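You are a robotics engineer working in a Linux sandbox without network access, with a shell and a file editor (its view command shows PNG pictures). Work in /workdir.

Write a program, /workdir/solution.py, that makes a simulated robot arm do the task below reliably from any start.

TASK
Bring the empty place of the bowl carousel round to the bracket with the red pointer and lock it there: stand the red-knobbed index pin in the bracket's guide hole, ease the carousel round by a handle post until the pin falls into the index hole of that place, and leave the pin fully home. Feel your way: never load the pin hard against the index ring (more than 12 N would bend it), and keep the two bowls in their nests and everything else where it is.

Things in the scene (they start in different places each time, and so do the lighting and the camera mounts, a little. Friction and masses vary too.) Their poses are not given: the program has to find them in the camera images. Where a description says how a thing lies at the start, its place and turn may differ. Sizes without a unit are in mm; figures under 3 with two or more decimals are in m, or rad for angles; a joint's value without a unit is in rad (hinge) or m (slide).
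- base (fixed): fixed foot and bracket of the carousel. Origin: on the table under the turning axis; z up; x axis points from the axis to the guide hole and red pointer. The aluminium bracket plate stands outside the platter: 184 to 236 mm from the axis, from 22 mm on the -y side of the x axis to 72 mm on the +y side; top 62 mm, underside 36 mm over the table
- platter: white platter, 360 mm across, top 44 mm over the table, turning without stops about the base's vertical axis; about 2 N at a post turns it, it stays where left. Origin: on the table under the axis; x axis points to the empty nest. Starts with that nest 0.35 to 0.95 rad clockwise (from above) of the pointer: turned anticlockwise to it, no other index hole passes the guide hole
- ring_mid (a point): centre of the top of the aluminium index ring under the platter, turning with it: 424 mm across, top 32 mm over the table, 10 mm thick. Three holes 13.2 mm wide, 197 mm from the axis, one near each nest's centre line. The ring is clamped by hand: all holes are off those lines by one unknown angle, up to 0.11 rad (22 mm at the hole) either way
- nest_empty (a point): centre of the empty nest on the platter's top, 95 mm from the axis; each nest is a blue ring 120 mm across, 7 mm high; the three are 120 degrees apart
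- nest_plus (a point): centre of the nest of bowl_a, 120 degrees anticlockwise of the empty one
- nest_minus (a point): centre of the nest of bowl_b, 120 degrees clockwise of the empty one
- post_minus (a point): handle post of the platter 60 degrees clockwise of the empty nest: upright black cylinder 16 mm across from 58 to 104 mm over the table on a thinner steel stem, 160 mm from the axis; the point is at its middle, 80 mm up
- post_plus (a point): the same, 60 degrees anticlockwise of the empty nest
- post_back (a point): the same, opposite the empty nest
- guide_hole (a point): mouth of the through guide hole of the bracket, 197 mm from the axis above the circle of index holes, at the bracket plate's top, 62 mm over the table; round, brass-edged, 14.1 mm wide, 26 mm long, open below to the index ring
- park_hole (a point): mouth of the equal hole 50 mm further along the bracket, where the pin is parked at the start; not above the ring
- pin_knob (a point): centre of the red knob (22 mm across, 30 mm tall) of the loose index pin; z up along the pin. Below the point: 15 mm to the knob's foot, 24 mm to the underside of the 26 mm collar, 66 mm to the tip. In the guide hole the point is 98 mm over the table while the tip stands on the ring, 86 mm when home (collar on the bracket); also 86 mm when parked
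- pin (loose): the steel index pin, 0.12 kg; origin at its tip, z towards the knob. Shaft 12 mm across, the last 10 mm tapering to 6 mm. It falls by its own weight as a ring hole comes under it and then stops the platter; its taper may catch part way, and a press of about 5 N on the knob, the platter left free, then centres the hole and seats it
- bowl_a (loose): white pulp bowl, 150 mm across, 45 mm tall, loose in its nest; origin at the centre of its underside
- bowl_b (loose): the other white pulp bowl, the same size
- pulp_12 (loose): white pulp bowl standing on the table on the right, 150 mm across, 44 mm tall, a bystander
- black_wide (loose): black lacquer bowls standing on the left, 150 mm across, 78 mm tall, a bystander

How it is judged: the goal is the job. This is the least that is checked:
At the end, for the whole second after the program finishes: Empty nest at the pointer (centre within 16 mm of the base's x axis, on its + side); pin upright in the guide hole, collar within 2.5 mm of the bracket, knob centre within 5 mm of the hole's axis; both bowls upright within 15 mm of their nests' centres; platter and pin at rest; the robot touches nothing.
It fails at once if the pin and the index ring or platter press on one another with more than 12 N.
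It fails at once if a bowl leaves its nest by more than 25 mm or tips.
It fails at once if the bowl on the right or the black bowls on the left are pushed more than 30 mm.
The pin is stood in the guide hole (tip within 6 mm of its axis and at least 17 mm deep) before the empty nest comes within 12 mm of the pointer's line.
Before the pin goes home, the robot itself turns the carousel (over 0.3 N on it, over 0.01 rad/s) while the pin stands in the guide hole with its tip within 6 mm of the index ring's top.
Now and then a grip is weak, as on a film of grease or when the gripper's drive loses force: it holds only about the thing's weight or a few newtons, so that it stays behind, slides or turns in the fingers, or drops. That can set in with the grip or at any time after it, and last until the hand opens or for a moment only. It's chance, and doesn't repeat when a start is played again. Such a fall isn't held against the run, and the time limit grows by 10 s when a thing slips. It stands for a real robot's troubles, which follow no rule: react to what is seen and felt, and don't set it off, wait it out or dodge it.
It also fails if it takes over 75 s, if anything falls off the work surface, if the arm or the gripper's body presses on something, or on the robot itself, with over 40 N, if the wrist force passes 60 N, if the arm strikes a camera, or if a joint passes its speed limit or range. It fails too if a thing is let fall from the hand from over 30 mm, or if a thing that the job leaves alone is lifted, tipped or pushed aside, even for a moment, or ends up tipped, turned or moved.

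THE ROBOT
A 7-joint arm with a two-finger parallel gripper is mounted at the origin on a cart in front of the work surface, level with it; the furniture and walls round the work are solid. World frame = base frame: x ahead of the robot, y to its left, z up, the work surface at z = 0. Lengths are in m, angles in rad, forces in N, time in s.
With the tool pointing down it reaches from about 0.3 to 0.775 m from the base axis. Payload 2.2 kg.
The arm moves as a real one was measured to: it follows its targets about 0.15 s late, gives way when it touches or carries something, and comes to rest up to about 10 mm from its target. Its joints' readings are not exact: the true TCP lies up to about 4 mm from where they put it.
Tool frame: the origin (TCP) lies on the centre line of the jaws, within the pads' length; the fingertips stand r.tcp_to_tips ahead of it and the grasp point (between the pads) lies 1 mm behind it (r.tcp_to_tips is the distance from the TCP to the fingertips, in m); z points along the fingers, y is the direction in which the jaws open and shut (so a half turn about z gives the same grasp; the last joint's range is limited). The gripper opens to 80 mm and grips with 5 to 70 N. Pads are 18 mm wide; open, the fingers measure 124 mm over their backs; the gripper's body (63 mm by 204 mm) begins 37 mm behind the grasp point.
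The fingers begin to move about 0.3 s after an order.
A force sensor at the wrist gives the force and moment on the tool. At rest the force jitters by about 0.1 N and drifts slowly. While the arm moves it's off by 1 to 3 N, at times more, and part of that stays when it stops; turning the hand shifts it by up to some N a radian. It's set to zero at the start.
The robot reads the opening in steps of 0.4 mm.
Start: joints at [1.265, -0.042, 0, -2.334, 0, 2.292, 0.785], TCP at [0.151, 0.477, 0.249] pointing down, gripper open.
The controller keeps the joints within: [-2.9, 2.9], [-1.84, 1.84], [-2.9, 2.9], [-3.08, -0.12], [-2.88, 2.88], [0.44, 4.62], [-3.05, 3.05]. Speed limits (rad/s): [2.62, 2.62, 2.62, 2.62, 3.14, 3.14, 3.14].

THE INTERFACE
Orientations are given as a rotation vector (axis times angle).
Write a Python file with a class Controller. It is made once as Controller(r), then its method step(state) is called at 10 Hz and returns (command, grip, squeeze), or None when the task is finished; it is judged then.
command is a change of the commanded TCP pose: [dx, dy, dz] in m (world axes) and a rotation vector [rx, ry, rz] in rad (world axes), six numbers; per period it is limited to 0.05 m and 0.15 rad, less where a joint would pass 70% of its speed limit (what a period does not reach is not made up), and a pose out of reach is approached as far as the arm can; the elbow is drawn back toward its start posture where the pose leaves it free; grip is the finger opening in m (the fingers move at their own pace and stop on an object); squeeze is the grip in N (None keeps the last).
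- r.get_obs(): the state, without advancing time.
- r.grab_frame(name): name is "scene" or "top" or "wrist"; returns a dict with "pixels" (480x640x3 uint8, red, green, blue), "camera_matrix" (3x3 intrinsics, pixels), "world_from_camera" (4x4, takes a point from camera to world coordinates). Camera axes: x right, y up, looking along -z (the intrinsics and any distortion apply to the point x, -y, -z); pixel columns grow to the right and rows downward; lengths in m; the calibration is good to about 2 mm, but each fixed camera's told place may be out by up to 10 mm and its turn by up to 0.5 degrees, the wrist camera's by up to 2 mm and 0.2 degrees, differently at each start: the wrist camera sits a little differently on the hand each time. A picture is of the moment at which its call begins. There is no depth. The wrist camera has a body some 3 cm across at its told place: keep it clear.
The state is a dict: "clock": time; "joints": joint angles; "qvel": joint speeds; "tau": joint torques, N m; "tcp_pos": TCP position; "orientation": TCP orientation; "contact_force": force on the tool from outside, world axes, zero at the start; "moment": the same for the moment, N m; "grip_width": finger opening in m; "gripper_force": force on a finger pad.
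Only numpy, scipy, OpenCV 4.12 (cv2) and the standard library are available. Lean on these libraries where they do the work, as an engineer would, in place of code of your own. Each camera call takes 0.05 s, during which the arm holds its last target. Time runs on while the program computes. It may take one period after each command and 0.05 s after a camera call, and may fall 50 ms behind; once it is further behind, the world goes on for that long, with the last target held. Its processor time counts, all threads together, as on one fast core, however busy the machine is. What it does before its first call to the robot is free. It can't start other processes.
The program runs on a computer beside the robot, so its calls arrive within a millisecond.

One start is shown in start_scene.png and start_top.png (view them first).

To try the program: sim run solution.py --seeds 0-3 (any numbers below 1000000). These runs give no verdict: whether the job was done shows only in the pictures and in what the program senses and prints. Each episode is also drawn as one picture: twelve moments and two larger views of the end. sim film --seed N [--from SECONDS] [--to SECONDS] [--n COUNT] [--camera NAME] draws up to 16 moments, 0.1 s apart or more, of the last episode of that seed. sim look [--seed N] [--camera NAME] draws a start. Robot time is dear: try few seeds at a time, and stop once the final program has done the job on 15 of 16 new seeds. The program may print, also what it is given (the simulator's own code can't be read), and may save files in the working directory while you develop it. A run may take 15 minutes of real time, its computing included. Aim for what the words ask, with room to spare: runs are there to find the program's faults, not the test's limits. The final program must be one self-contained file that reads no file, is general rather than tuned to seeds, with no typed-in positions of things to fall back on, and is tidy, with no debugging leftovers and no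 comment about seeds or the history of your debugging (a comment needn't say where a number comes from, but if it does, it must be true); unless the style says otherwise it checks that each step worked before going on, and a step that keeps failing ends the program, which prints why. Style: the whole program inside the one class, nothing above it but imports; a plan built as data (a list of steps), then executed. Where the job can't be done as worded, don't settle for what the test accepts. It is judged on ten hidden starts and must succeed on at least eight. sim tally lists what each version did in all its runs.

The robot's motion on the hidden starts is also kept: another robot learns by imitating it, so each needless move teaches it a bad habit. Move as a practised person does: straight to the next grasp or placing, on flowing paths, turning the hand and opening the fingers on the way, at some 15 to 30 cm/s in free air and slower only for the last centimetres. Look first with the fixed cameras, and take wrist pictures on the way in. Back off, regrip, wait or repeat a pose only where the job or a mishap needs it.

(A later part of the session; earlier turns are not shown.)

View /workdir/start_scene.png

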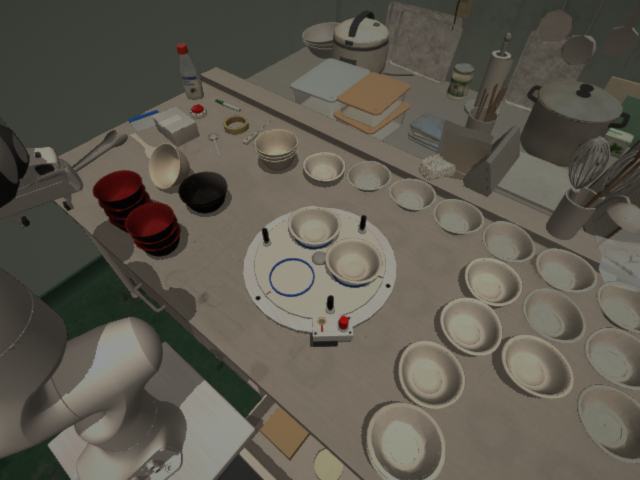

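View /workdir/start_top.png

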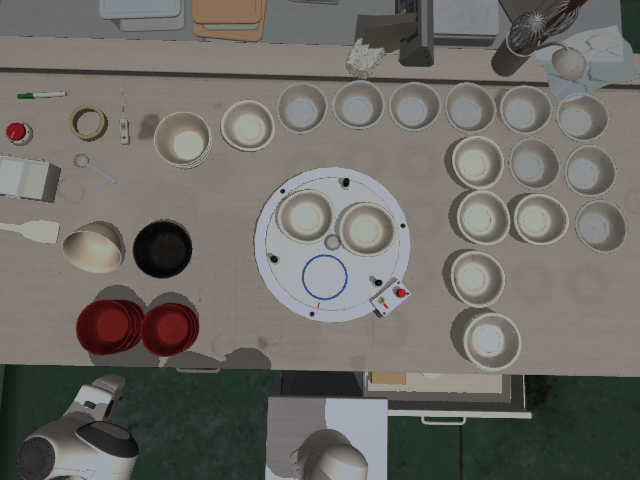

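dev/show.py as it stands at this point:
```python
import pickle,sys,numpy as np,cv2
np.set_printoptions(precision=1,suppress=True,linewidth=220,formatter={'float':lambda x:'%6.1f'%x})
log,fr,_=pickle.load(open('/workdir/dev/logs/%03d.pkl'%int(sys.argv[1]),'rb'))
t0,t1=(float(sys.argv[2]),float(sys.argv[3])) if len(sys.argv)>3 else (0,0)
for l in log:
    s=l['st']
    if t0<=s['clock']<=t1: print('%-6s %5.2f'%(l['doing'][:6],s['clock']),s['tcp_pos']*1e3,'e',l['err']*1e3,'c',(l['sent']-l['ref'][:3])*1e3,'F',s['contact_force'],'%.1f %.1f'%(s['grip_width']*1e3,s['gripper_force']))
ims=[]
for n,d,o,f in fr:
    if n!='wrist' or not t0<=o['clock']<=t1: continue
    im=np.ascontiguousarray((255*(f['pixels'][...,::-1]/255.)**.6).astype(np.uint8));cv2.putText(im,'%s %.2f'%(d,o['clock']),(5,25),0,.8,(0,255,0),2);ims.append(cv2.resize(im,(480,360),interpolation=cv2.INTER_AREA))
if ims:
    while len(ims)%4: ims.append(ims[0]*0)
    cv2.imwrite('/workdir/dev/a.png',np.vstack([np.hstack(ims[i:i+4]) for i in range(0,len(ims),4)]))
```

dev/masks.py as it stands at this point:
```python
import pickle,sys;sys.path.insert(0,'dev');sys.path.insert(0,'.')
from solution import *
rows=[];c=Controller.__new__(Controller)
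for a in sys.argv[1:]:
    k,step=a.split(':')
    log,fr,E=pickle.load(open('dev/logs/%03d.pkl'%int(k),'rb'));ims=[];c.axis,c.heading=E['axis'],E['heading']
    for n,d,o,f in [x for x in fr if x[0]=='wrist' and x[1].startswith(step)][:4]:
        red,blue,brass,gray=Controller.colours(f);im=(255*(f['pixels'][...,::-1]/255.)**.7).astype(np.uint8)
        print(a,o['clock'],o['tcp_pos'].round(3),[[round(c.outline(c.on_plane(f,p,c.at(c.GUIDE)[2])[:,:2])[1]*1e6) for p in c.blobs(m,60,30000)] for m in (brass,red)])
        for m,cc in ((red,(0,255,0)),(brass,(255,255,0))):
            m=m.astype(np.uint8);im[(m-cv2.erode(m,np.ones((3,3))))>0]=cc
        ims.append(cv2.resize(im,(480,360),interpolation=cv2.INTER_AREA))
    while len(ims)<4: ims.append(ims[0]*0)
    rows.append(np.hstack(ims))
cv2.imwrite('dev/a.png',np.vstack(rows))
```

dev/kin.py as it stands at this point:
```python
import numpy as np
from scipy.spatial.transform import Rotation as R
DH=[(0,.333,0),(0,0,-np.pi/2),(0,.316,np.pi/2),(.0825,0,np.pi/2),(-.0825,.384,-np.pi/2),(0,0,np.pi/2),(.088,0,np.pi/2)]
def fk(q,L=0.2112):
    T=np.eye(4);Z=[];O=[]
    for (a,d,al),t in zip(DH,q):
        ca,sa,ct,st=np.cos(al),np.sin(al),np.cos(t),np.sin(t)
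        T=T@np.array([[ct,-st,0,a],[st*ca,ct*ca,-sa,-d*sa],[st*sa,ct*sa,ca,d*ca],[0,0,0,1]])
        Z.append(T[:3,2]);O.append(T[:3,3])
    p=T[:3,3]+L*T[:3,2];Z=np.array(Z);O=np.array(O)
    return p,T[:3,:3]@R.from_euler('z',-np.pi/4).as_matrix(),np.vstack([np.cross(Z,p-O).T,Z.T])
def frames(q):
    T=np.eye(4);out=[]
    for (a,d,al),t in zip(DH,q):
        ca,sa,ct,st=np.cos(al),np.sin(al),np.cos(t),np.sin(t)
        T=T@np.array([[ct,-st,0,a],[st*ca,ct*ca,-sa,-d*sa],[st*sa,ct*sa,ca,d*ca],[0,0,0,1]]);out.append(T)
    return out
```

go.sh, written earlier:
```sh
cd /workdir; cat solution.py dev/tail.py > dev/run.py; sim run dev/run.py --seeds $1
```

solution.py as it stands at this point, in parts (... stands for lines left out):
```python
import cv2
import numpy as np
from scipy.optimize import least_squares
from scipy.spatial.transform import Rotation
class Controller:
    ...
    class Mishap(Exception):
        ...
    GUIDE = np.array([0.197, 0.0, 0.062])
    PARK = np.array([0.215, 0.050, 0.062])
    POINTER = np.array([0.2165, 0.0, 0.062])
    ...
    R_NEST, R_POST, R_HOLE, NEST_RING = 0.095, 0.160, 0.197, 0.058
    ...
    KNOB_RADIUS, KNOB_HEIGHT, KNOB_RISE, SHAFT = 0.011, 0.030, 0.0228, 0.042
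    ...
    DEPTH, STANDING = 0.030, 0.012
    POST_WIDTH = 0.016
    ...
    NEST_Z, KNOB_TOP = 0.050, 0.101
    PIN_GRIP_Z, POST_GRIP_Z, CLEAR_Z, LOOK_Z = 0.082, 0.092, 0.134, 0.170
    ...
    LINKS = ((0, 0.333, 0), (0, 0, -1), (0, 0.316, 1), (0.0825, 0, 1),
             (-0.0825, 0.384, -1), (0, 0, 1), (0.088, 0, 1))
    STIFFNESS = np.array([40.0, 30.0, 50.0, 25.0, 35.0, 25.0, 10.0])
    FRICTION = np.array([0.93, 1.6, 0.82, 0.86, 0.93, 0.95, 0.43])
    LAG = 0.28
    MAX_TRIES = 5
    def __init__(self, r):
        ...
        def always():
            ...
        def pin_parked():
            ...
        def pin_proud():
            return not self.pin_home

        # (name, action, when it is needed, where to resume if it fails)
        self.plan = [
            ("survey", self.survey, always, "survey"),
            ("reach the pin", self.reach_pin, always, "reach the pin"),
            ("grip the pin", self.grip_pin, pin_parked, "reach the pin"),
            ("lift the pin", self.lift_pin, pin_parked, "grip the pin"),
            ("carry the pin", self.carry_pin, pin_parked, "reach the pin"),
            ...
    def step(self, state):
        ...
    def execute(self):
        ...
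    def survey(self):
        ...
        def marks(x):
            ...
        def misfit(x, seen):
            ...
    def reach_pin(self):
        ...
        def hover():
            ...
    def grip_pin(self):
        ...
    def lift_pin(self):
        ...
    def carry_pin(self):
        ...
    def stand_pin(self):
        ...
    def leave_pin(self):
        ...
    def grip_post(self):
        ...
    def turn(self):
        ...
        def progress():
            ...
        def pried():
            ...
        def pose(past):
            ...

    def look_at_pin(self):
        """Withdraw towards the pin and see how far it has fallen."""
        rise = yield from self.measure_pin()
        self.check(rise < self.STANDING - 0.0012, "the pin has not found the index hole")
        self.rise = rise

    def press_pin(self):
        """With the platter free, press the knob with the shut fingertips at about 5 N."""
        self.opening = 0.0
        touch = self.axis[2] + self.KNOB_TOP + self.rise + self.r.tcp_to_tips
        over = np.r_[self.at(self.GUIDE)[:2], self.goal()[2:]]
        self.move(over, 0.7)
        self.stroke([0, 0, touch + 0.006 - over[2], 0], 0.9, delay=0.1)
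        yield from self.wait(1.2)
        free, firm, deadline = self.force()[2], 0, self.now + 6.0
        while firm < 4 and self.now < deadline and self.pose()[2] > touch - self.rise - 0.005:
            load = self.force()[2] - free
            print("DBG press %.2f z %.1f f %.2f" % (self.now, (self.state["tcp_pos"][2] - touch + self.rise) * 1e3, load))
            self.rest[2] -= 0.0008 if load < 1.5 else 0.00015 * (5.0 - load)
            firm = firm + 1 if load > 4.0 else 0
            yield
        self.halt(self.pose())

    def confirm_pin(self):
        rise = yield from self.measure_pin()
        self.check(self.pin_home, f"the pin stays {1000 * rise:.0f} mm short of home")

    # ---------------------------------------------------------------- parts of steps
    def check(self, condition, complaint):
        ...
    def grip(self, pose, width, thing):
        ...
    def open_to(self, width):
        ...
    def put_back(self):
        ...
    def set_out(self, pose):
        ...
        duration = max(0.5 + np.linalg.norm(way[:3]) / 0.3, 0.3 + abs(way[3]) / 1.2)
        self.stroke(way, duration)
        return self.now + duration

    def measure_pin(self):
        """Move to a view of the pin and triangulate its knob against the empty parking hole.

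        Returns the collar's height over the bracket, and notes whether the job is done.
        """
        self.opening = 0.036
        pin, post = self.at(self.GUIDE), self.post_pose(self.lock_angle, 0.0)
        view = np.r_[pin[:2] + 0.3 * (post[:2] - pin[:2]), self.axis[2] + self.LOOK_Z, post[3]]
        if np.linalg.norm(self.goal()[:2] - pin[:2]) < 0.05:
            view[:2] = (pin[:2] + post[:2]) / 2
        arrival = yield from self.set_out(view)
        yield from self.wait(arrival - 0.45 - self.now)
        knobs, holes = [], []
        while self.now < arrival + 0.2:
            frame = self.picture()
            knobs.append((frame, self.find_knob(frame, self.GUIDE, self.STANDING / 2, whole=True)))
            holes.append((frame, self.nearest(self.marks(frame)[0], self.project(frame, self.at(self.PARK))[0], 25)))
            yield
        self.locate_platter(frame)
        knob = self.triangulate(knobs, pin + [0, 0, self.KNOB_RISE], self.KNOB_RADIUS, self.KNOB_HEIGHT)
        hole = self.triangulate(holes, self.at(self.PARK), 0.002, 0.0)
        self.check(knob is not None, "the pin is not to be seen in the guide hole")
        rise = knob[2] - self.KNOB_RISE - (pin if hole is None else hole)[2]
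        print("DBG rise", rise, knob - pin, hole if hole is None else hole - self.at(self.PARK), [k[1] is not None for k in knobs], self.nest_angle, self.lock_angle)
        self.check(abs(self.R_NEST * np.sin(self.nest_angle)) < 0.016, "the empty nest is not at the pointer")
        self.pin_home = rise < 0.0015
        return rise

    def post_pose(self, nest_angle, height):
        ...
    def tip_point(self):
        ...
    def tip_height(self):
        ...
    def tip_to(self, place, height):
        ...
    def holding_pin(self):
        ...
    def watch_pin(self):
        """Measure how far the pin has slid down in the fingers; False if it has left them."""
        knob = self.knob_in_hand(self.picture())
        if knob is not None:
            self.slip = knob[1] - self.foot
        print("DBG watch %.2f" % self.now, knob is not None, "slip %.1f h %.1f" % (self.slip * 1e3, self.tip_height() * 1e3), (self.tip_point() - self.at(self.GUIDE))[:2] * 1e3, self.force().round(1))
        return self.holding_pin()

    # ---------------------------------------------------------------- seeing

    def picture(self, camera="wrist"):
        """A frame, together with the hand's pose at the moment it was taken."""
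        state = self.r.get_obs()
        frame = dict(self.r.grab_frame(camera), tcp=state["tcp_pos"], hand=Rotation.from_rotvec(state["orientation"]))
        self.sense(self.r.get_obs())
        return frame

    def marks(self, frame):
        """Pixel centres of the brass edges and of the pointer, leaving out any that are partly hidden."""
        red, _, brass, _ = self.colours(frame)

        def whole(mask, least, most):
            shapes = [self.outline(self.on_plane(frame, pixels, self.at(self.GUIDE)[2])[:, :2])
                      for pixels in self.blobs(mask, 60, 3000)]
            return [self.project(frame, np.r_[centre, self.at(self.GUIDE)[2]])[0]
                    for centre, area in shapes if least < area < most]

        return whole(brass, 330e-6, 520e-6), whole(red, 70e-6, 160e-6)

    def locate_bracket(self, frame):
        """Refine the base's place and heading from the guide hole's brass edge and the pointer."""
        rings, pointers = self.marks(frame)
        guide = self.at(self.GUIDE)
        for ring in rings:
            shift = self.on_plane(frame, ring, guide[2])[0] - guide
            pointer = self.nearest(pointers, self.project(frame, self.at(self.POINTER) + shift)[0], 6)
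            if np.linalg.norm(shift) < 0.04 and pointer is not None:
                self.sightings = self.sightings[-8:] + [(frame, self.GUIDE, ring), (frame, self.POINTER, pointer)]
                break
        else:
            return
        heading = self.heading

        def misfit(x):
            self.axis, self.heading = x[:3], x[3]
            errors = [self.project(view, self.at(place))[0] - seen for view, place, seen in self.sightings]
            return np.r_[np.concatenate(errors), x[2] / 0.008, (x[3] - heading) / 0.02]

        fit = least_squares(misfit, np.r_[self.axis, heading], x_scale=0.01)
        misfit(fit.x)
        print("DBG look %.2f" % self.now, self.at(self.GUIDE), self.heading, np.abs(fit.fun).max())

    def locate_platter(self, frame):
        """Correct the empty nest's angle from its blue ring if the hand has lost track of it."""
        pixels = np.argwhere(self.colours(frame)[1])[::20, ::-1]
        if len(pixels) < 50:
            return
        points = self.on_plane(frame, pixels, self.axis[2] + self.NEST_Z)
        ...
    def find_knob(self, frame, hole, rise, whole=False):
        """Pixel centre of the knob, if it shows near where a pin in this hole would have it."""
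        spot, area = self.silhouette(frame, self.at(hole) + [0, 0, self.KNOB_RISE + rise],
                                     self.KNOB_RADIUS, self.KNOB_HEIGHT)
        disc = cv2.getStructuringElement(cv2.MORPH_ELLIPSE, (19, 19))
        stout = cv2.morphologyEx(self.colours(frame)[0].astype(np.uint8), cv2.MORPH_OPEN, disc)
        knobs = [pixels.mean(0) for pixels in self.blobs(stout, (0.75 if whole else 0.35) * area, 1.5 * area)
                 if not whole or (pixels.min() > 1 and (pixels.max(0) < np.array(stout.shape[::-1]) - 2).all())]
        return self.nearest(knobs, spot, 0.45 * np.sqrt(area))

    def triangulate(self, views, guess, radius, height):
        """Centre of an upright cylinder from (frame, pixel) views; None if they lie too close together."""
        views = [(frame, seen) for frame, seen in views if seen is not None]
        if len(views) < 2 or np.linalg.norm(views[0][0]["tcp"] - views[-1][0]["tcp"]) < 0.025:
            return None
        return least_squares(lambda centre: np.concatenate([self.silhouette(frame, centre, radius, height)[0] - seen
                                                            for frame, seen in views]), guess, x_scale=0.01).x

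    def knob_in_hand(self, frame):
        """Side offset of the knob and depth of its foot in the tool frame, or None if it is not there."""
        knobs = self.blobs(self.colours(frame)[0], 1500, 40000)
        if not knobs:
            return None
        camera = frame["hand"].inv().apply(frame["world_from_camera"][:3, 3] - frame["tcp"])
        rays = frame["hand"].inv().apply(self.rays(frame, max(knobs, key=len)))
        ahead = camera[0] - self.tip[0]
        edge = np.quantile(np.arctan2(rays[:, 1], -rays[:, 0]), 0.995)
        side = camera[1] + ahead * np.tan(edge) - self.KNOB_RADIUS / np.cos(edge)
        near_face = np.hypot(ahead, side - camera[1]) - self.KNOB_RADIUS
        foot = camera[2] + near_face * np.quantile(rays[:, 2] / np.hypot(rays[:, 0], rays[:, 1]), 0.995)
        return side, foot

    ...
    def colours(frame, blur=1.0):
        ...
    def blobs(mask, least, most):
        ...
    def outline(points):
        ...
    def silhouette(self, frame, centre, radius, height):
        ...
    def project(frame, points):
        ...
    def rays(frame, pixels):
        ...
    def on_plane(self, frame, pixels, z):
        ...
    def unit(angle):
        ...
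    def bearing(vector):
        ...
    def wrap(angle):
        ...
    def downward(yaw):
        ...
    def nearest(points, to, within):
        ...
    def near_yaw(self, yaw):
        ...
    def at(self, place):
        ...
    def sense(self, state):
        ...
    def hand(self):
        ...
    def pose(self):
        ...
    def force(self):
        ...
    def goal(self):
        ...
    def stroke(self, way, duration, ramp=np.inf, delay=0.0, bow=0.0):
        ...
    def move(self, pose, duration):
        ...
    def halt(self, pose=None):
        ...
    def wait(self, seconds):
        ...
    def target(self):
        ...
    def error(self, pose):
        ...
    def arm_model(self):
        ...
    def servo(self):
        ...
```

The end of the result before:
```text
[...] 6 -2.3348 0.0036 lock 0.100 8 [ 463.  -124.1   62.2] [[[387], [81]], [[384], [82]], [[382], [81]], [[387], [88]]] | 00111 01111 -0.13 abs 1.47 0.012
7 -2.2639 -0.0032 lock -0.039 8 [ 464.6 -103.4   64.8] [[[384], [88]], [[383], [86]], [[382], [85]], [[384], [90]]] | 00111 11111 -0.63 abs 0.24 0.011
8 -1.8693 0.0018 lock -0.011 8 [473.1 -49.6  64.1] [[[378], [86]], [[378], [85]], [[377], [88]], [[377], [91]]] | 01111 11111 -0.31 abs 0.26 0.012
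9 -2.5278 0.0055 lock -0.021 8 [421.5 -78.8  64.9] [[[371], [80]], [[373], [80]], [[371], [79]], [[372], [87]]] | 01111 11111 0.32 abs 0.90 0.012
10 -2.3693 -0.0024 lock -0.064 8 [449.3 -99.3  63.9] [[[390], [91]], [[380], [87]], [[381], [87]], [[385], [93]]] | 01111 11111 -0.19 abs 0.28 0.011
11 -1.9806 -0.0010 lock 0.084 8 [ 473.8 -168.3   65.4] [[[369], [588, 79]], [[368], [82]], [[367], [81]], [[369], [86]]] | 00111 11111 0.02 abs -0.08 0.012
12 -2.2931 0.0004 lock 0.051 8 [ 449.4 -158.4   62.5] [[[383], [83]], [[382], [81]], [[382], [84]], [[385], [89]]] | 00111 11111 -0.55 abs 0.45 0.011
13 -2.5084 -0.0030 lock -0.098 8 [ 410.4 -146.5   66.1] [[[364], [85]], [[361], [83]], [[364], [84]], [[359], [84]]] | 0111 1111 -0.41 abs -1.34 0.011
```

```bash
cd /workdir; sed -i 's/whole(brass, 330e-6, 520e-6), whole(red, 70e-6, 160e-6)/whole(brass, 340e-6, 450e-6), whole(red, 65e-6, 130e-6)/; s/^        print("DBG watch/        if abs(self.slip) > 0.0005 or abs(self.tip_height() + 0.001) < 0.003: print("DBG watch/' solution.py; bash dev/go.sh 9,11-17 | grep -v "DBG look\|DBG survey\|drawn\|printed\|DBG turn\|DBG platter"
```

```text
seed 9: ran (15.55 s)
  peaks (forces smoothed over 0.04 s; joint_speed as a share of its limit): {'wrist_N': 5.4, 'joint_speed': 0.48}
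    log 15
    DBG grip [ 0.0005 -0.0018  0.0606] 0.004916691201641218 [0.5821 0.0353 0.0029] -2.5236126659925855
    DBG watch 6.25 True slip 0.1 h -0.7 [-0.8351  1.2574] [-0.6 -0.4 -1.7]
    DBG stand -0.026565597021986076 8.832836556417478e-05 False True
    DBG rise 0.00031286550031044136 [-0.0022 -0.0005  0.0237] [-0.0024  0.0004  0.0006] [False, True, True, True, True] -0.023313505364160214 -0.021245303458692372
    14.1 s: the carousel is locked and the pin is home
seed 11: ran (15.8 s)
  peaks (forces smoothed over 0.04 s; joint_speed as a share of its limit): {'wrist_N': 4.94, 'joint_speed': 0.38}
    log 14
    DBG grip [ 0.0013 -0.0023  0.0593] 0.004401890931571645 [ 0.5698 -0.0307  0.0034] -2.51349308569537
    DBG watch 6.45 True slip 0.0 h -0.4 [-0.5898  1.173 ] [-0.9  0.1 -0.9]
    DBG stand -0.02633712883725276 -1.4485744518871746e-05 False True
    DBG rise -0.00027879613501052836 [-0.0026 -0.0013  0.0223] [-0.0023  0.0001 -0.0002] [False, True, True, True] -0.09418956032167003 -0.09761292640909427
    14.3 s: the carousel is locked and the pin is home
seed 12: ran (15.95 s)
  peaks (forces smoothed over 0.04 s; joint_speed as a share of its limit): {'wrist_N': 6.89, 'joint_speed': 0.38}
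    log 17
    DBG grip [-0.0006 -0.0022  0.0625] 0.00619163402369588 [0.5241 0.0772 0.0024] -1.9750542917538343
    DBG watch 6.35 True slip 0.0 h -0.4 [-0.5874  0.5239] [ 0.3 -0.  -0.9]
    DBG watch 7.40 True slip 5.8 h -31.8 [-0.3818  0.4703] [-0.1  0.3  1.5]
    DBG stand -0.031813053638549804 0.0057974427198687895 False True
    DBG rise -0.0003065495544511826 [-0.0015 -0.0028  0.0235] [-0.0018 -0.0026  0.001 ] [False, False, True, True, True] 0.07748384141144715 0.07772207898856544
    14.5 s: the carousel is locked and the pin is home
seed 13: ran (15.85 s)
  peaks (forces smoothed over 0.04 s; joint_speed as a share of its limit): {'wrist_N': 5.99, 'joint_speed': 0.45}
    log 16
    DBG grip [-0.0003 -0.0015  0.062 ] 0.006037915999905788 [ 0.5631 -0.0506  0.0023] -2.496917402522503
    DBG watch 6.55 True slip 0.0 h -0.6 [-0.6229  1.1812] [ 1.5  0.6 -1.3]
    DBG stand -0.026520690957435658 3.8255394978481405e-05 False True
    DBG rise 0.00019770993252334057 [-0.0011 -0.0009  0.0233] [-0.0012 -0.0004  0.0003] [False, True, True, True, True] -0.03220795577015956 -0.035299230437940914
    14.4 s: the carousel is locked and the pin is home
seed 14: ran (15.85 s)
  peaks (forces smoothed over 0.04 s; joint_speed as a share of its limit): {'wrist_N': 5.14, 'joint_speed': 0.44}
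    log 18
    DBG grip [-0.0004 -0.0016  0.0618] 0.006032982547819837 [0.608  0.1011 0.0017] -2.2898423534749788
    DBG watch 6.25 True slip -0.0 h -0.6 [-0.7526  1.1867] [ 0.5  0.6 -1.6]
    DBG stand -0.026306222721717086 -1.654136541011375e-05 False True
    DBG rise 3.632396894420742e-05 [ 0.     -0.0023  0.0239] [-0.0003 -0.0019  0.001 ] [False, False, True, True, True] 0.07662635137450424 0.06705244117159019
    14.4 s: the carousel is locked and the pin is home
seed 15: ran (21.3 s)
  peaks (forces smoothed over 0.04 s; joint_speed as a share of its limit): {'wrist_N': 5.81, 'joint_speed': 0.44}
    log 19
    DBG grip [ 0.0014 -0.0045  0.0599] 0.004982536585829839 [0.5823 0.0724 0.0052] -2.416401465921618
    DBG watch 6.25 True slip -0.0 h -0.7 [-0.8469  1.3597] [ 1.3 -0.4 -0.8]
    DBG stand -0.026774066076755726 0.00011897795107096432 False True
    DBG rise 0.006550991605845491 [-0.0042  0.0001  0.0308] [-0.0059 -0.0008  0.0014] [False, False, True, False, True] 0.0032523392510093174 0.007744417634396587
    DBG press 15.50 z 10.9 f 0.00
    DBG press 15.60 z 11.1 f 0.33
    DBG press 15.70 z 11.0 f -0.18
    DBG press 15.80 z 10.4 f 0.13
    DBG press 15.90 z 9.9 f -0.18
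    DBG press 16.00 z 9.5 f 0.66
    DBG press 16.10 z 8.4 f 0.29
    DBG press 16.20 z 7.1 f -0.25
    DBG press 16.30 z 6.0 f -0.61
    DBG press 16.40 z 5.3 f -0.14
    DBG press 16.50 z 4.8 f -0.10
    DBG press 16.60 z 4.1 f -0.16
    DBG press 16.70 z 3.4 f 0.23
    DBG press 16.80 z 2.5 f 0.03
    DBG press 16.90 z 1.6 f 0.04
    DBG press 17.00 z 0.7 f 0.27
    DBG press 17.10 z -0.0 f 0.17
    DBG press 17.20 z -0.8 f -0.23
    DBG press 17.30 z -1.5 f -0.13
    DBG press 17.40 z -2.3 f 0.22
    DBG press 17.50 z -3.1 f -0.40
    DBG press 17.60 z -4.0 f 1.31
    DBG press 17.70 z -4.0 f 2.08
    DBG press 17.80 z -4.0 f 2.65
    DBG press 17.90 z -4.0 f 3.28
    DBG press 18.00 z -4.0 f 4.17
    DBG press 18.10 z -4.0 f 4.65
    DBG press 18.20 z -4.0 f 4.75
    DBG press 18.30 z -4.0 f 5.13
    DBG rise 0.0009505528987952816 [-0.0037 -0.0029  0.0222] [-0.0036 -0.0025 -0.0016] [True, True, False, False, True] 0.0032523392510093174 0.007744417634396587
    19.9 s: the carousel is locked and the pin is home
seed 16: ran (15.8 s)
  peaks (forces smoothed over 0.04 s; joint_speed as a share of its limit): {'wrist_N': 6.71, 'joint_speed': 0.46}
    log 20
    DBG grip [-0.0002 -0.0025  0.0629] 0.00661607949419607 [0.5671 0.0849 0.0025] -2.2887295498438065
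    DBG watch 6.25 True slip -0.1 h -0.7 [-0.6954  1.315 ] [-0.8 -0.3 -0.9]
    DBG stand -0.026792376755623293 3.5078071577085423e-05 False True
    DBG rise -0.0001631010930873561 [-0.     -0.0034  0.0231] [-0.0003 -0.0031  0.0004] [False, True, True, True] 0.11054193240617938 0.10001294056238152
    14.3 s: the carousel is locked and the pin is home
seed 17: ran (15.65 s)
  peaks (forces smoothed over 0.04 s; joint_speed as a share of its limit): {'wrist_N': 5.91, 'joint_speed': 0.45}
    log 21
    DBG grip [-0.0002 -0.0025  0.0624] 0.0064555278292060675 [0.5524 0.0573 0.0023] -2.275922115125488
    DBG watch 6.35 True slip -0.0 h -0.8 [-0.7852  0.9424] [ 0.9  0.2 -1.1]
    DBG stand -0.026897480676616084 -8.24457860568173e-06 False True
    DBG rise -5.218294797677825e-05 [-0.0025 -0.002   0.0233] [-0.0028 -0.0015  0.0006] [False, True, True, True, True] -0.05294261777929954 -0.05044986023392704
    14.2 s: the carousel is locked and the pin is home
8 run
```

```bash
cd /workdir; python3 dev/show.py 17 6.9 8.2; python3 dev/masks.py 19:reach 19:grip 19:look 19:confirm
```

View /workdir/dev/a.png

```text
stand   6.95 [ 448.3 -104.3  111.8] e [   0.3   -0.7    1.6    2.1   -3.1   -0.6] c [   4.5   -1.0   -4.1] F [   0.4    1.0   -0.9] 21.9 6.9
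stand   7.10 [ 448.2 -104.1  107.8] e [   0.4   -0.9    1.8    1.3   -2.9   -0.8] c [   4.7   -1.5   -4.0] F [  -0.2    0.6   -0.4] 21.9 6.9
stand   7.25 [ 448.1 -104.0  104.1] e [   0.5   -1.0    1.9   -1.2   -2.1   -0.7] c [   4.7   -2.4   -4.0] F [  -0.6   -0.1   -0.2] 21.9 6.9
stand   7.40 [ 448.2 -104.5  100.9] e [   0.0    0.0    1.0    0.5   -0.5    0.0] c [  -2.4    0.1    3.3] F [  -0.1    0.3    1.5] 21.9 7.0
stand   7.50 [ 448.1 -104.6   99.3] e [   0.1    0.1    2.6    1.3   -0.6   -0.2] c [  -4.3    0.8    5.3] F [  -0.1    0.3    0.5] 21.9 7.0
stand   7.60 [ 448.1 -104.5   99.3] e [   0.1    0.0    2.6    1.3   -0.7    0.2] c [  -4.3    0.8    5.3] F [  -0.1   -0.0   -0.2] 21.9 7.0
stand   7.70 [ 448.1 -104.1   99.8] e [   0.2   -0.4    2.0    0.5   -1.4    1.0] c [  -3.6    0.4    4.9] F [   0.8   -0.3   -0.7] 21.9 7.0
leave   7.80 [ 448.1 -103.4  101.2] e [   0.2   -1.2    0.7   -0.8   -2.4    1.2] c [  -2.5   -0.2    3.9] F [  -0.4    0.7    0.3] 28.0 0.0
leave   7.90 [ 448.6 -103.0  102.3] e [  -0.4   -1.5   -0.4   -1.3   -0.4    1.6] c [  -5.8    0.6    4.4] F [  -0.1    0.1    0.2] 37.0 0.0
leave   8.00 [ 448.6 -103.1  102.3] e [  -0.4   -1.4   -0.4   -1.7   -0.1    2.3] c [  -6.6   -0.8    4.5] F [  -0.2    0.1   -0.1] 39.7 0.0
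leave   8.10 [ 448.5 -103.4  103.2] e [  -0.2   -1.1   -0.1   -1.7   -0.8    2.4] c [  -6.5   -0.4    4.6] F [  -0.8    0.4   -0.7] 40.1 0.0
leave   8.20 [ 448.3 -104.0  108.6] e [  -0.0   -0.5    0.7   -1.2   -2.4    2.1] c [  -2.5   -0.8    4.7] F [   0.4    0.6   -1.7] 40.1 0.0
19:reach 2.55 [ 0.428 -0.005  0.183] [[335], [1040, 79]]
19:reach 2.7 [ 0.439 -0.045  0.167] [[360], [960, 89]]
19:reach 2.85 [ 0.446 -0.075  0.152] [[336], [876, 89]]
19:grip 4.2 [ 0.454 -0.109  0.085] [[365], [1338, 87]]
19:look 13.55 [ 0.596 -0.081  0.177] [[326], [20]]
19:look 13.7 [ 0.562 -0.076  0.169] [[356], [33, 903]]
19:look 13.85 [ 0.53  -0.071  0.168] [[346], [35, 813]]
19:look 14.0 [ 0.501 -0.067  0.173] [[366], [33, 670]]
19:confirm 19.1 [ 0.446 -0.059  0.177] [[367], [34, 908]]
19:confirm 19.25 [ 0.46  -0.061  0.182] [[358], [34, 818]]
19:confirm 19.4 [ 0.487 -0.065  0.18 ] [[353], [35, 681]]
19:confirm 19.55 [ 0.516 -0.069  0.176] [[363], [34, 675]]
```

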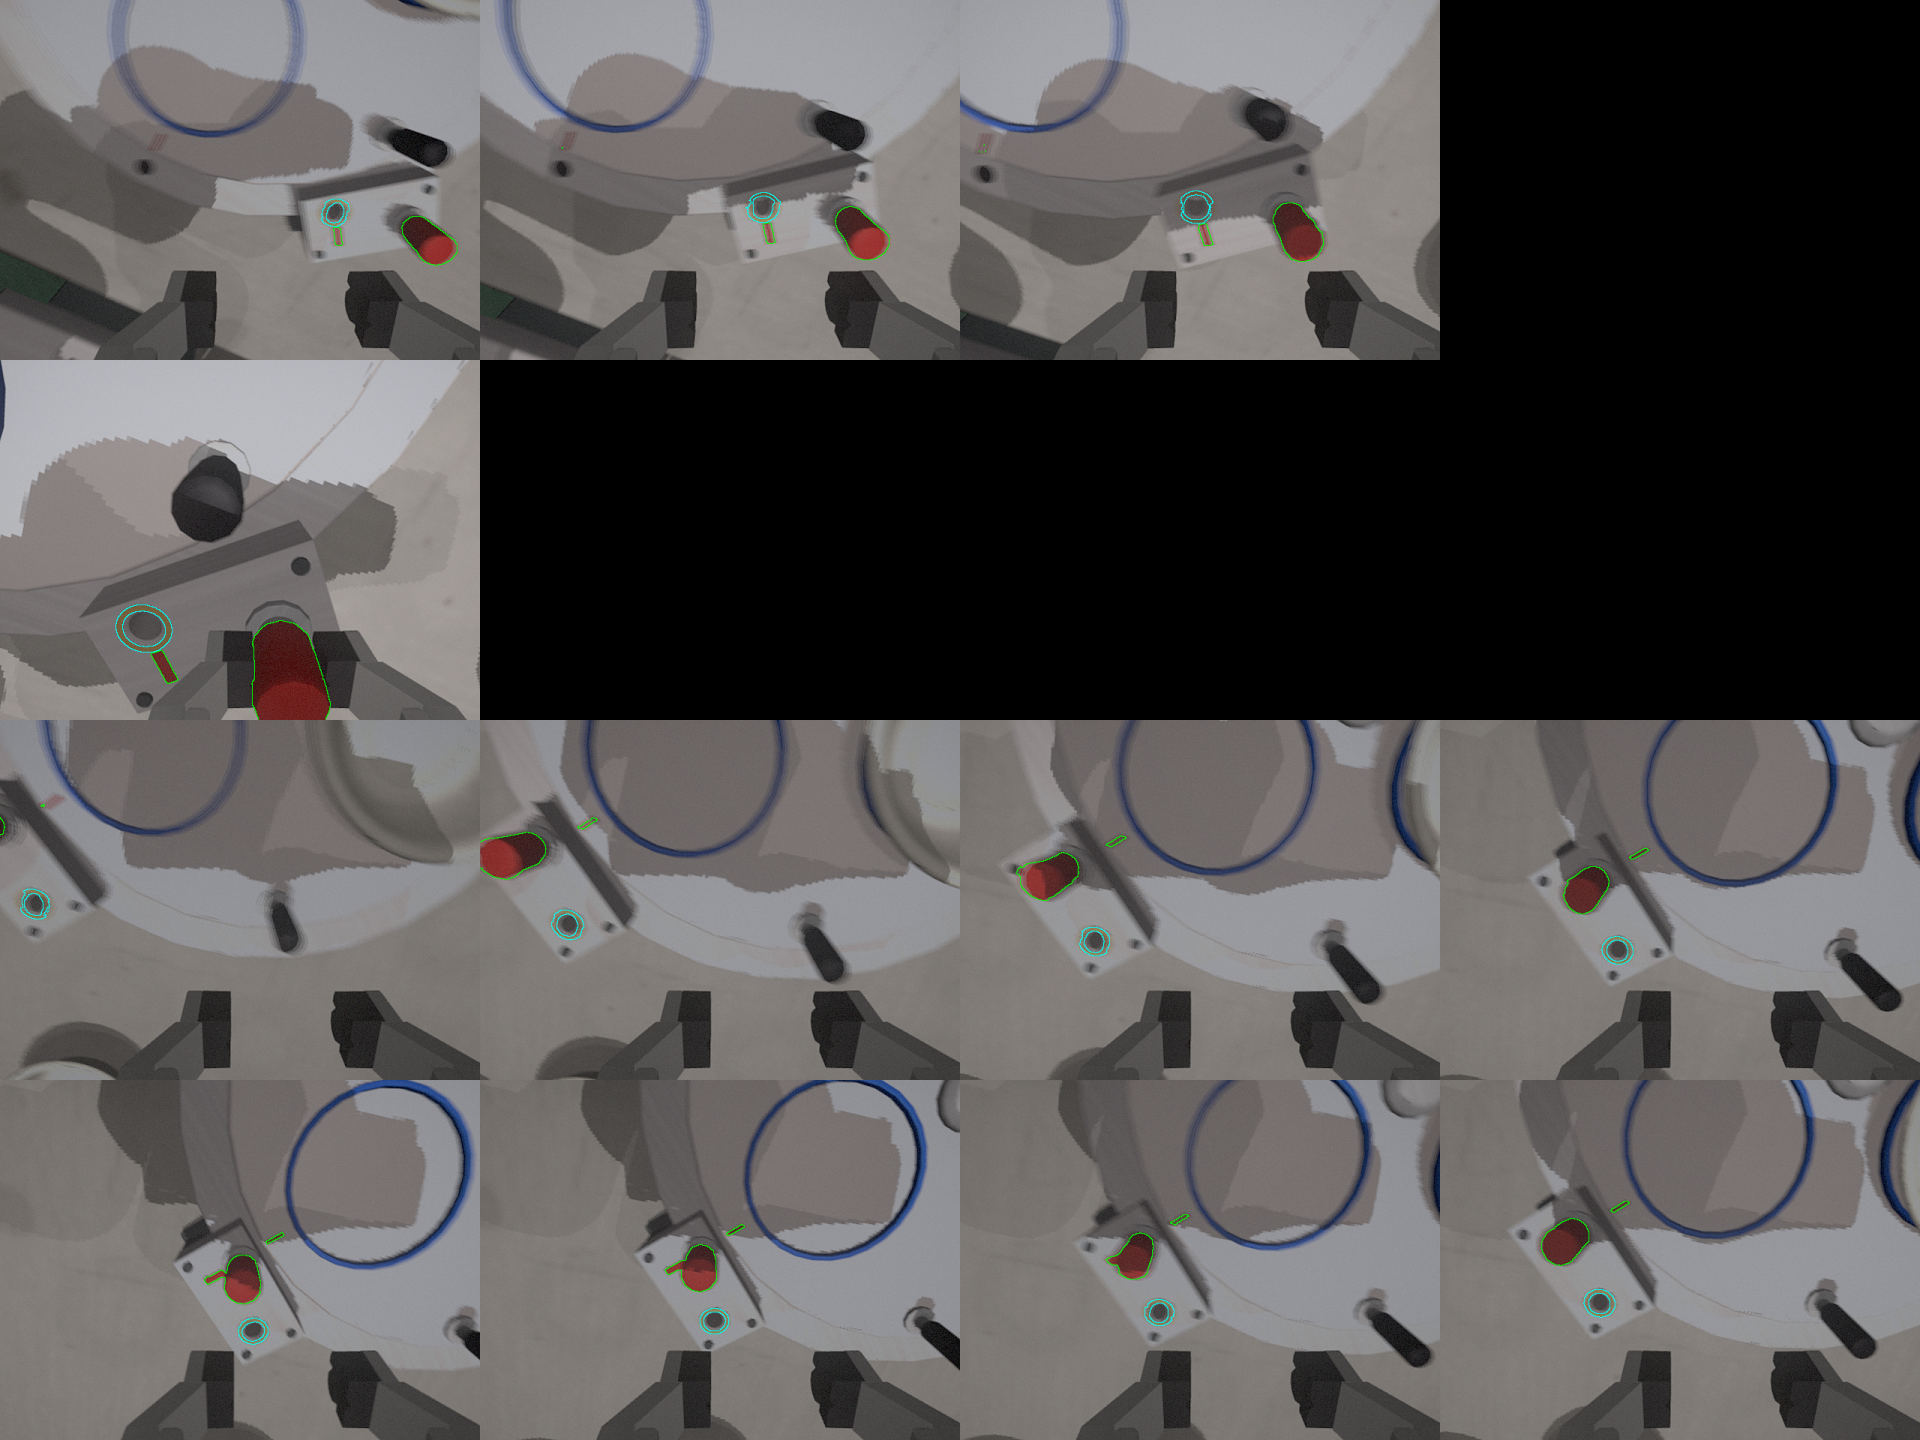

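```bash
cd /workdir; cat > dev/blur.py <<'E'
import pickle,sys,glob,time,io,contextlib;sys.path.insert(0,'dev');sys.path.insert(0,'.')
from solution import *
from kin import fk
np.set_printoptions(precision=1,suppress=True,linewidth=200)
c=Controller.__new__(Controller)
truth={1:1.3,2:1.3,3:1.2,4:1.6,5:2.1,6:1.4,7:1.4,19:1.2}
def vel(o,f):
    v=fk(o['joints'])[2]@o['qvel'];return v[:3]+np.cross(v[3:],c.at(c.GUIDE)-o['tcp_pos'])
def knob2(f,mode):
    spot,area=c.silhouette(f,c.at(c.GUIDE)+[0,0,.0288],.011,.03);red=c.colours(f)[0].astype(np.uint8)
    im=cv2.GaussianBlur(f['pixels'].astype(np.float32),(0,0),1);d=im[...,0]-im[...,1:].max(2);d-=np.median(d[::8,::8])
    k=np.ones((5,mode),np.uint8)
    m=((d>.5*cv2.dilate(d,k))&(cv2.dilate(red,k)>0))|(cv2.erode(red,k)>0)
    m=cv2.morphologyEx(m.astype(np.uint8),cv2.MORPH_CLOSE,np.ones((3,mode),np.uint8))
    m=cv2.morphologyEx(m,cv2.MORPH_OPEN,cv2.getStructuringElement(cv2.MORPH_ELLIPSE,(19,19)))
    B=[p for p in c.blobs(m,.6*area,1.5*area) if p.min()>1]
    return c.nearest([c.outline(p)[0] for p in B],spot,30)
for k in range(1,len(glob.glob('dev/logs/*.pkl'))):
    log,fr,E=pickle.load(open('dev/logs/%03d.pkl'%k,'rb'));c.picture=lambda n:fr[0][3];c.sightings=[];c.now=0
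    with contextlib.redirect_stdout(io.StringIO()):
        list(c.survey());h0=c.heading
        for n,d,o,f in [x for x in fr if x[1] in('reach the pin','grip the pin')][:4]:
            f['v']=vel(o,f);c.locate_bracket(f)
    z0=c.axis[2];g0=c.at(c.GUIDE)
    def mis(x):
        c.axis,c.heading=x[:3],x[3];return np.r_[np.concatenate([c.project(f,c.at(p)+f['v']*x[4])[0]-s for f,p,s in c.sightings]),x[2]/.008,(x[3]-h0)/.02,x[4]/.03]
    s=least_squares(mis,np.r_[c.axis,c.heading,0],x_scale=.01);mis(s.x)
    txt='%2d n%2d z0 %.1f z %.1f true %s tau %.1f res %.1f dg %s'%(k,len(c.sightings),z0*1e3,s.x[2]*1e3,truth.get(k),s.x[4]*1e3,abs(s.fun).max(),(c.at(c.GUIDE)-g0)*1e3)
    L=[dict(f,tcp=o['tcp_pos']) for n,d,o,f in fr if n=='wrist' and d[:4] in('look','seat')][:5];pin=c.at(c.GUIDE);out=[]
    for fn in (lambda f:c.find_knob(f,c.GUIDE,.006,True),lambda f:knob2(f,11),lambda f:knob2(f,17)):
        V=[(f,fn(f),c.nearest(c.marks(f)[0],c.project(f,c.at(c.PARK))[0],25)) for f in L];V=[v for v in V if v[1] is not None and v[2] is not None]
        K=c.triangulate([v[:2] for v in V],pin+[0,0,.0228],.011,.03);H=c.triangulate([v[::2] for v in V],c.at(c.PARK),.002,0)
        out.append('%d:%5.1f'%(len(V),np.nan if K is None else (K-H)[2]*1e3-22.8))
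    print(txt,'|',*out)
E
python3 dev/blur.py
```

```text
 1 n 8 z0 1.7 z 2.7 true 1.3 tau -3.8 res 0.9 dg [ 0.7 -0.3  1. ] | 3:  0.3 3: -1.0 3: -1.7
 2 n 8 z0 2.3 z 3.6 true 1.3 tau -4.9 res 0.9 dg [0.8 0.3 1.3] | 3: 11.7 3: 10.9 3: 10.9
 3 n 8 z0 2.2 z 1.3 true 1.2 tau 3.3 res 0.3 dg [-0.7  0.2 -0.9] | 3:  0.1 3: -1.2 3: -2.0
 4 n 8 z0 2.4 z 3.3 true 1.6 tau -3.6 res 0.6 dg [0.6 0.  0.9] | 3: -0.7 3: -1.6 3: -1.7
 5 n 8 z0 1.6 z 2.3 true 2.1 tau -3.4 res 0.8 dg [0.5 0.1 0.7] | 3: -0.6 3: -1.8 3: -1.8
 6 n 8 z0 0.2 z 1.0 true 1.4 tau -3.1 res 0.5 dg [ 0.5 -0.1  0.8] | 2:  0.1 2: -0.8 2: -1.4
 7 n 8 z0 2.8 z 3.8 true 1.4 tau -3.4 res 0.6 dg [ 0.6 -0.1  0.9] | 3: -0.3 3: -1.8 3: -1.7
 8 n 8 z0 2.1 z 2.9 true None tau -3.6 res 0.7 dg [0.6 0.2 0.9] | 4: -0.1 4: -0.2 4: -0.2
 9 n 8 z0 2.9 z 2.5 true None tau 1.3 res 0.9 dg [-0.3  0.1 -0.4] | 4:  0.5 4: -0.1 4: -0.3
10 n 8 z0 1.9 z 2.5 true None tau -2.0 res 0.3 dg [ 0.4 -0.1  0.6] | 4: -0.0 4: -0.2 4: -0.2
11 n 8 z0 3.4 z 3.0 true None tau 1.6 res 0.5 dg [-0.3 -0.  -0.4] | 3: -1.1 3: -1.0 3: -1.2
12 n 8 z0 0.5 z 1.4 true None tau -3.7 res 0.7 dg [ 0.7 -0.1  0.9] | 3: -0.4 3: -0.6 3: -0.5
13 n 8 z0 4.1 z 1.4 true None tau 8.6 res 0.3 dg [-1.4  0.5 -2.7] | 3: -0.2 3: -0.3 3: -0.4
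14 n 8 z0 3.4 z 1.3 true None tau 8.6 res 0.3 dg [-1.4  0.5 -2.1] | 3:  0.3 3:  0.1 3:  0.0
15 n 8 z0 2.9 z 2.6 true None tau 1.3 res 0.8 dg [-0.2  0.1 -0.3] | 4:  0.5 4: -0.1 4: -0.2
16 n 8 z0 2.3 z 3.0 true None tau -2.6 res 0.9 dg [ 0.5 -0.2  0.7] | 4:  0.5 4:  0.3 4:  0.3
17 n 8 z0 2.4 z 3.4 true None tau -4.1 res 0.6 dg [0.7 0.1 1. ] | 3:  0.2 3: -0.1 3: -0.2
18 n 8 z0 1.7 z 2.6 true None tau -3.7 res 0.9 dg [ 0.7 -0.1  0.9] | 3:  0.4 3: -0.1 3: -0.2
19 n 8 z0 5.2 z 2.0 true 1.2 tau 12.0 res 0.4 dg [-2.4  0.6 -3.2] | 3:  2.9 3:  3.3 3:  1.0
20 n 8 z0 2.5 z 2.8 true None tau -1.2 res 0.4 dg [ 0.2 -0.   0.3] | 3: -0.1 3: -0.1 3: -0.1
21 n 8 z0 2.3 z 2.8 true None tau -1.9 res 0.4 dg [ 0.3 -0.1  0.5] | 4:  0.3 4:  0.1 4:  0.1
```

```bash
cd /workdir; sed -i 's/\[c.outline(p)\[0\] for p in B\]/[p.mean(0) for p in B]/; s/knob2(f,11)/knob2(f,21)/' dev/blur.py; python3 dev/blur.py | cut -d'|' -f2 | paste -sd' ' | fold -w 208
```

```text
 3:  0.3 3: -1.0 3: -1.0  3: 11.7 3: 11.1 3: 11.1  3:  0.1 3: -1.4 3: -1.4  3: -0.7 3: -1.3 3: -1.3  3: -0.6 3: -1.1 3: -1.2  2:  0.1 2: -1.1 2: -1.0  3: -0.3 3: -1.2 3: -1.3  4: -0.1 3: -0.7 4: -0.2  4:  0.5
 4: -0.5 4: -0.4  4: -0.0 4: -0.2 4: -0.2  3: -1.1 3: -1.5 3: -1.2  3: -0.4 3: -0.3 3: -0.3  3: -0.2 3: -0.0 3: -0.2  3:  0.3 3:  0.3 3:  0.2  4:  0.5 4: -0.6 4: -0.4  4:  0.5 4:  0.4 4:  0.3  3:  0.2 3: -0.5
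 3: -0.3  3:  0.4 3:  0.1 3:  0.2  3:  2.9 3:  0.1 3:  0.5  3: -0.1 3: -0.3 3: -0.1  4:  0.3 4: -0.1 4: -0.1
```

```bash
cd /workdir; python3 - <<'E'
s=open('solution.py').read()
def sub(a,b,new):
    global s
    i=s.index(a);j=s.index(b,i);s=s[:i]+new+s[j:]
def rep(a,b):
    global s
    assert s.count(a)==1,(a,s.count(a));s=s.replace(a,b)
sub('    def picture(','    def marks(self','''    def picture(self, camera="wrist"):
        """A frame, together with the hand's place, turn and velocity at the moment it was taken."""
        self.sense(self.r.get_obs())
        moment = dict(tcp=self.pose()[:3], hand=self.hand(), velocity=self.arm_model()[0][:3] @ self.state["qvel"])
        frame = dict(self.r.grab_frame(camera), **moment)
        self.sense(self.r.get_obs())
        return frame

''')
sub('        def misfit(x):\n            self.axis','        print("DBG look','''        def misfit(x):
            """x = (axis, heading, time by which a motion-blurred picture trails the camera)."""
            self.axis, self.heading = x[:3], x[3]
            errors = [self.project(view, self.at(place) + x[4] * view["velocity"])[0] - seen
                      for view, place, seen in self.sightings]
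            return np.r_[np.concatenate(errors), x[2] / 0.008, (x[3] - heading) / 0.02, x[4] / 0.02]

        fit = least_squares(misfit, np.r_[self.axis, heading, 0.002], x_scale=0.01, bounds=([-np.inf] * 4 + [0.0], np.inf))
        self.axis, self.heading = fit.x[:3], fit.x[3]
''')
sub('        disc = cv2.getStructuringElement','        knobs = [pixels.mean(0) for pixels in self.blobs(stout','''        # Edges are taken at half the nearby redness, where motion blur leaves them in place.
        red, streak = self.colours(frame)[0].astype(np.uint8), np.ones((5, 17), np.uint8)
        image = cv2.GaussianBlur(frame["pixels"].astype(np.float32), (0, 0), 1.0)
        excess = image[..., 0] - np.maximum(image[..., 1], image[..., 2])
        excess -= np.median(excess[::8, ::8])
        mask = (excess > 0.5 * cv2.dilate(excess, streak)) & cv2.dilate(red, streak) | cv2.erode(red, streak)
        mask = cv2.morphologyEx(mask, cv2.MORPH_CLOSE, streak[:3])
        stout = cv2.morphologyEx(mask, cv2.MORPH_OPEN, cv2.getStructuringElement(cv2.MORPH_ELLIPSE, (19, 19)))
''')
rep("(0.75 if whole else 0.35)","(0.65 if whole else 0.3)")
sub('        knobs, holes = [], []','        print("DBG rise','''        views = []
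        while self.now < arrival + 0.2:
            frame = self.picture()
            knob = self.find_knob(frame, self.GUIDE, self.STANDING / 2, whole=True)
            hole = self.nearest(self.marks(frame)[0], self.project(frame, self.at(self.PARK))[0], 25)
            if knob is not None and hole is not None:
                views.append((frame, knob, hole))
            yield
        self.locate_platter(frame)
        if len(views) < 2 or np.linalg.norm(views[0][0]["tcp"] - views[-1][0]["tcp"]) < 0.02:
            return None
        frames, knobs, holes = zip(*views)
        knob = self.triangulate(frames, knobs, pin + [0, 0, self.KNOB_RISE], self.KNOB_RADIUS, self.KNOB_HEIGHT)
        hole = self.triangulate(frames, holes, self.at(self.PARK), 0.002, 0.0)
        rise = knob[2] - hole[2] - self.KNOB_RISE
''')
rep("[k[1] is not None for k in knobs]","len(views)")
rep("rise < 0.0015","rise < 0.0012")
rep("Returns the collar's height over the bracket, and notes whether the job is done.","Returns the collar's height over the bracket (None if unseen), and notes whether the job is done.")
sub('    def triangulate(','    def knob_in_hand','''    def triangulate(self, frames, pixels, guess, radius, height):
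        """Centre of an upright cylinder from the centres of its outlines in several frames."""
        def misfit(centre):
            return np.ravel([self.silhouette(frame, centre, radius, height)[0] for frame in frames]) - np.ravel(pixels)

        return least_squares(misfit, guess, x_scale=0.01).x

''')
sub('''        rise = yield from self.measure_pin()
        self.check(rise <''','    def press_pin','''        rise = yield from self.measure_pin()
        self.rise = self.STANDING if rise is None else rise
        self.check(rise is None or rise < self.STANDING - 0.0015, "the pin has not found the index hole")

''')
rep('''        self.check(self.pin_home, f"the pin stays''','''        self.check(rise is not None, "the pin is not to be seen in the guide hole")
        self.check(self.pin_home, f"the pin stays''')
rep('''        self.check(abs(self.R_NEST * np.sin(self.nest_angle)) < 0.016, "the empty nest is not at the pointer")
''','')
rep('''        self.locate_platter(frame)
''','''        self.locate_platter(frame)
        self.check(abs(self.R_NEST * np.sin(self.nest_angle)) < 0.016, "the empty nest is not at the pointer")
''')
open('solution.py','w').write(s)
E
cat > dev/inj.py <<'E'

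_B2 = Controller
class Controller(_B2):
    def survey(s):
        yield from super().survey()
        if MODE=='late': s.lock_angle-=.10
        if MODE=='early': s.lock_angle+=.09
        if MODE=='short': s.lock_angle-=.088
    def step(s,st):
        out=super().step(st)
        if out and MODE.startswith('loose') and not getattr(s,'_done',0):
            if s.doing=='carry the pin': s._n=getattr(s,'_n',0)+1
            if getattr(s,'_n',0)>=int(MODE[5:]):
                if s.opening>0: s._done=1
                else: out=(out[0],.0226,out[2])
        return out
E
cat > dev/goi.sh <<'E'
cd /workdir; (cat solution.py dev/tail.py; echo "MODE='$1'"; cat dev/inj.py) > dev/runi.py; sim run dev/runi.py --seeds $2 | grep -v "DBG look\|DBG survey\|printed"
E
bash dev/goi.sh short 13;  bash dev/goi.sh early 14; bash dev/goi.sh loose1 17
```

```text
seed 13: ran (16.35 s)
  peaks (forces smoothed over 0.04 s; joint_speed as a share of its limit): {'wrist_N': 3.84, 'joint_speed': 0.45}
    log 22
    DBG grip [-0.0002 -0.0015  0.0621] 0.005800925214478891 [ 0.563  -0.0504  0.0023] -2.495909232035962
    DBG watch 6.55 True slip -0.0 h -0.6 [-0.6283  1.1697] [ 1.5  0.6 -1.3]
    DBG stand -0.026522750582233044 2.3456707876928773e-05 False True
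    DBG turn 11.85 ref 2.2 real -1.9 f 1.63
    DBG turn 11.95 ref 3.6 real -0.4 f 1.15
    DBG turn 12.05 ref 5.0 real 0.6 f 1.74
    DBG turn 12.15 ref 6.3 real 1.7 f 2.09
    DBG turn 12.25 ref 7.7 real 3.2 f 1.82
    DBG turn 12.35 ref 9.0 real 4.9 f 1.76
    DBG turn 12.45 ref 10.4 real 6.3 f 2.01
    DBG turn 12.55 ref 11.8 real 7.4 f 1.77
    DBG turn 12.65 ref 13.1 real 8.5 f 1.26
    DBG turn 12.75 ref 14.5 real 10.0 f 1.98
    DBG turn 12.85 ref 15.8 real 11.7 f 1.37
    DBG platter -0.05500000000002436 -0.050365712758384085 280 290
    DBG rise 0.00011755552776263056 [-0.0012  0.      0.0231] [-0.0012 -0.0003  0.0001] 4 -0.050365712758384085 -0.12329923043794092
    14.9 s: the carousel is locked and the pin is home
seed 13 drawn, picture: /workdir/pics/film_34_13.png
1 run
seed 14: ran (15.15 s)
  peaks (forces smoothed over 0.04 s; joint_speed as a share of its limit): {'wrist_N': 9.14, 'joint_speed': 0.44}
    log 23
    DBG grip [-0.0002 -0.0016  0.0618] 0.005699018427187022 [0.608  0.1012 0.0017] -2.2894000321213035
    DBG watch 6.25 True slip -0.0 h -0.6 [-0.7553  1.1877] [ 0.5  0.6 -1.6]
    DBG stand -0.026519120962399084 0.00013426283434231356 False True
    DBG platter 0.07999999999997276 0.08001947664252551 313 355
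    DBG rise -0.0007829254940558972 [-0.0004 -0.0029  0.0225] [-0.0004 -0.0021  0.0005] 3 0.08001947664252551 0.15705244117159017
    13.7 s: the carousel is locked and the pin is home
seed 14 drawn, picture: /workdir/pics/film_35_14.png
1 run
seed 17: ran (14.0 s)
  peaks (forces smoothed over 0.04 s; joint_speed as a share of its limit): {'wrist_N': 5.82, 'joint_speed': 0.45}
    log 24
    DBG grip [-0.0001 -0.0026  0.0622] 0.006170686254365773 [0.5523 0.0574 0.0024] -2.2751918515126146
    DBG watch 5.45 True slip 6.1 h 0.8 [ 21.2745 -38.6106] [ 1.2 -0.6  0.4]
    DBG watch 5.60 True slip 6.2 h 0.4 [ 16.7832 -26.0465] [ 1.4 -1.   0.5]
    DBG watch 5.75 True slip 6.3 h 0.6 [ 7.0642 -9.9963] [ 0.6  0.9 -0.9]
    DBG watch 5.90 True slip 7.1 h -0.0 [-0.7871 -0.184 ] [ 0.3 -0.2 -0.7]
    DBG watch 6.05 True slip 34.7 h -27.5 [-1.9151  1.5154] [1.  0.4 0.9]
    DBG stand -0.027456720979963337 0.03471072121423466 False True
    DBG turn 10.20 ref 1.4 real -2.5 f 2.12
    DBG turn 10.30 ref 2.8 real -0.9 f 2.47
    DBG turn 10.40 ref 4.1 real -0.5 f 3.92
    DBG turn 10.50 ref 5.5 real -0.4 f 4.91
    DBG platter -0.07500000000002394 -0.05297763536942579 237 300
    DBG rise 0.0002960673063613639 [-0.0026 -0.002   0.0233] [-0.0029 -0.0017  0.0002] 4 -0.05297763536942579 -0.05044986023392704
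    12.6 s: the carousel is locked and the pin is home
seed 17 drawn, picture: /workdir/pics/film_36_17.png
1 run
```

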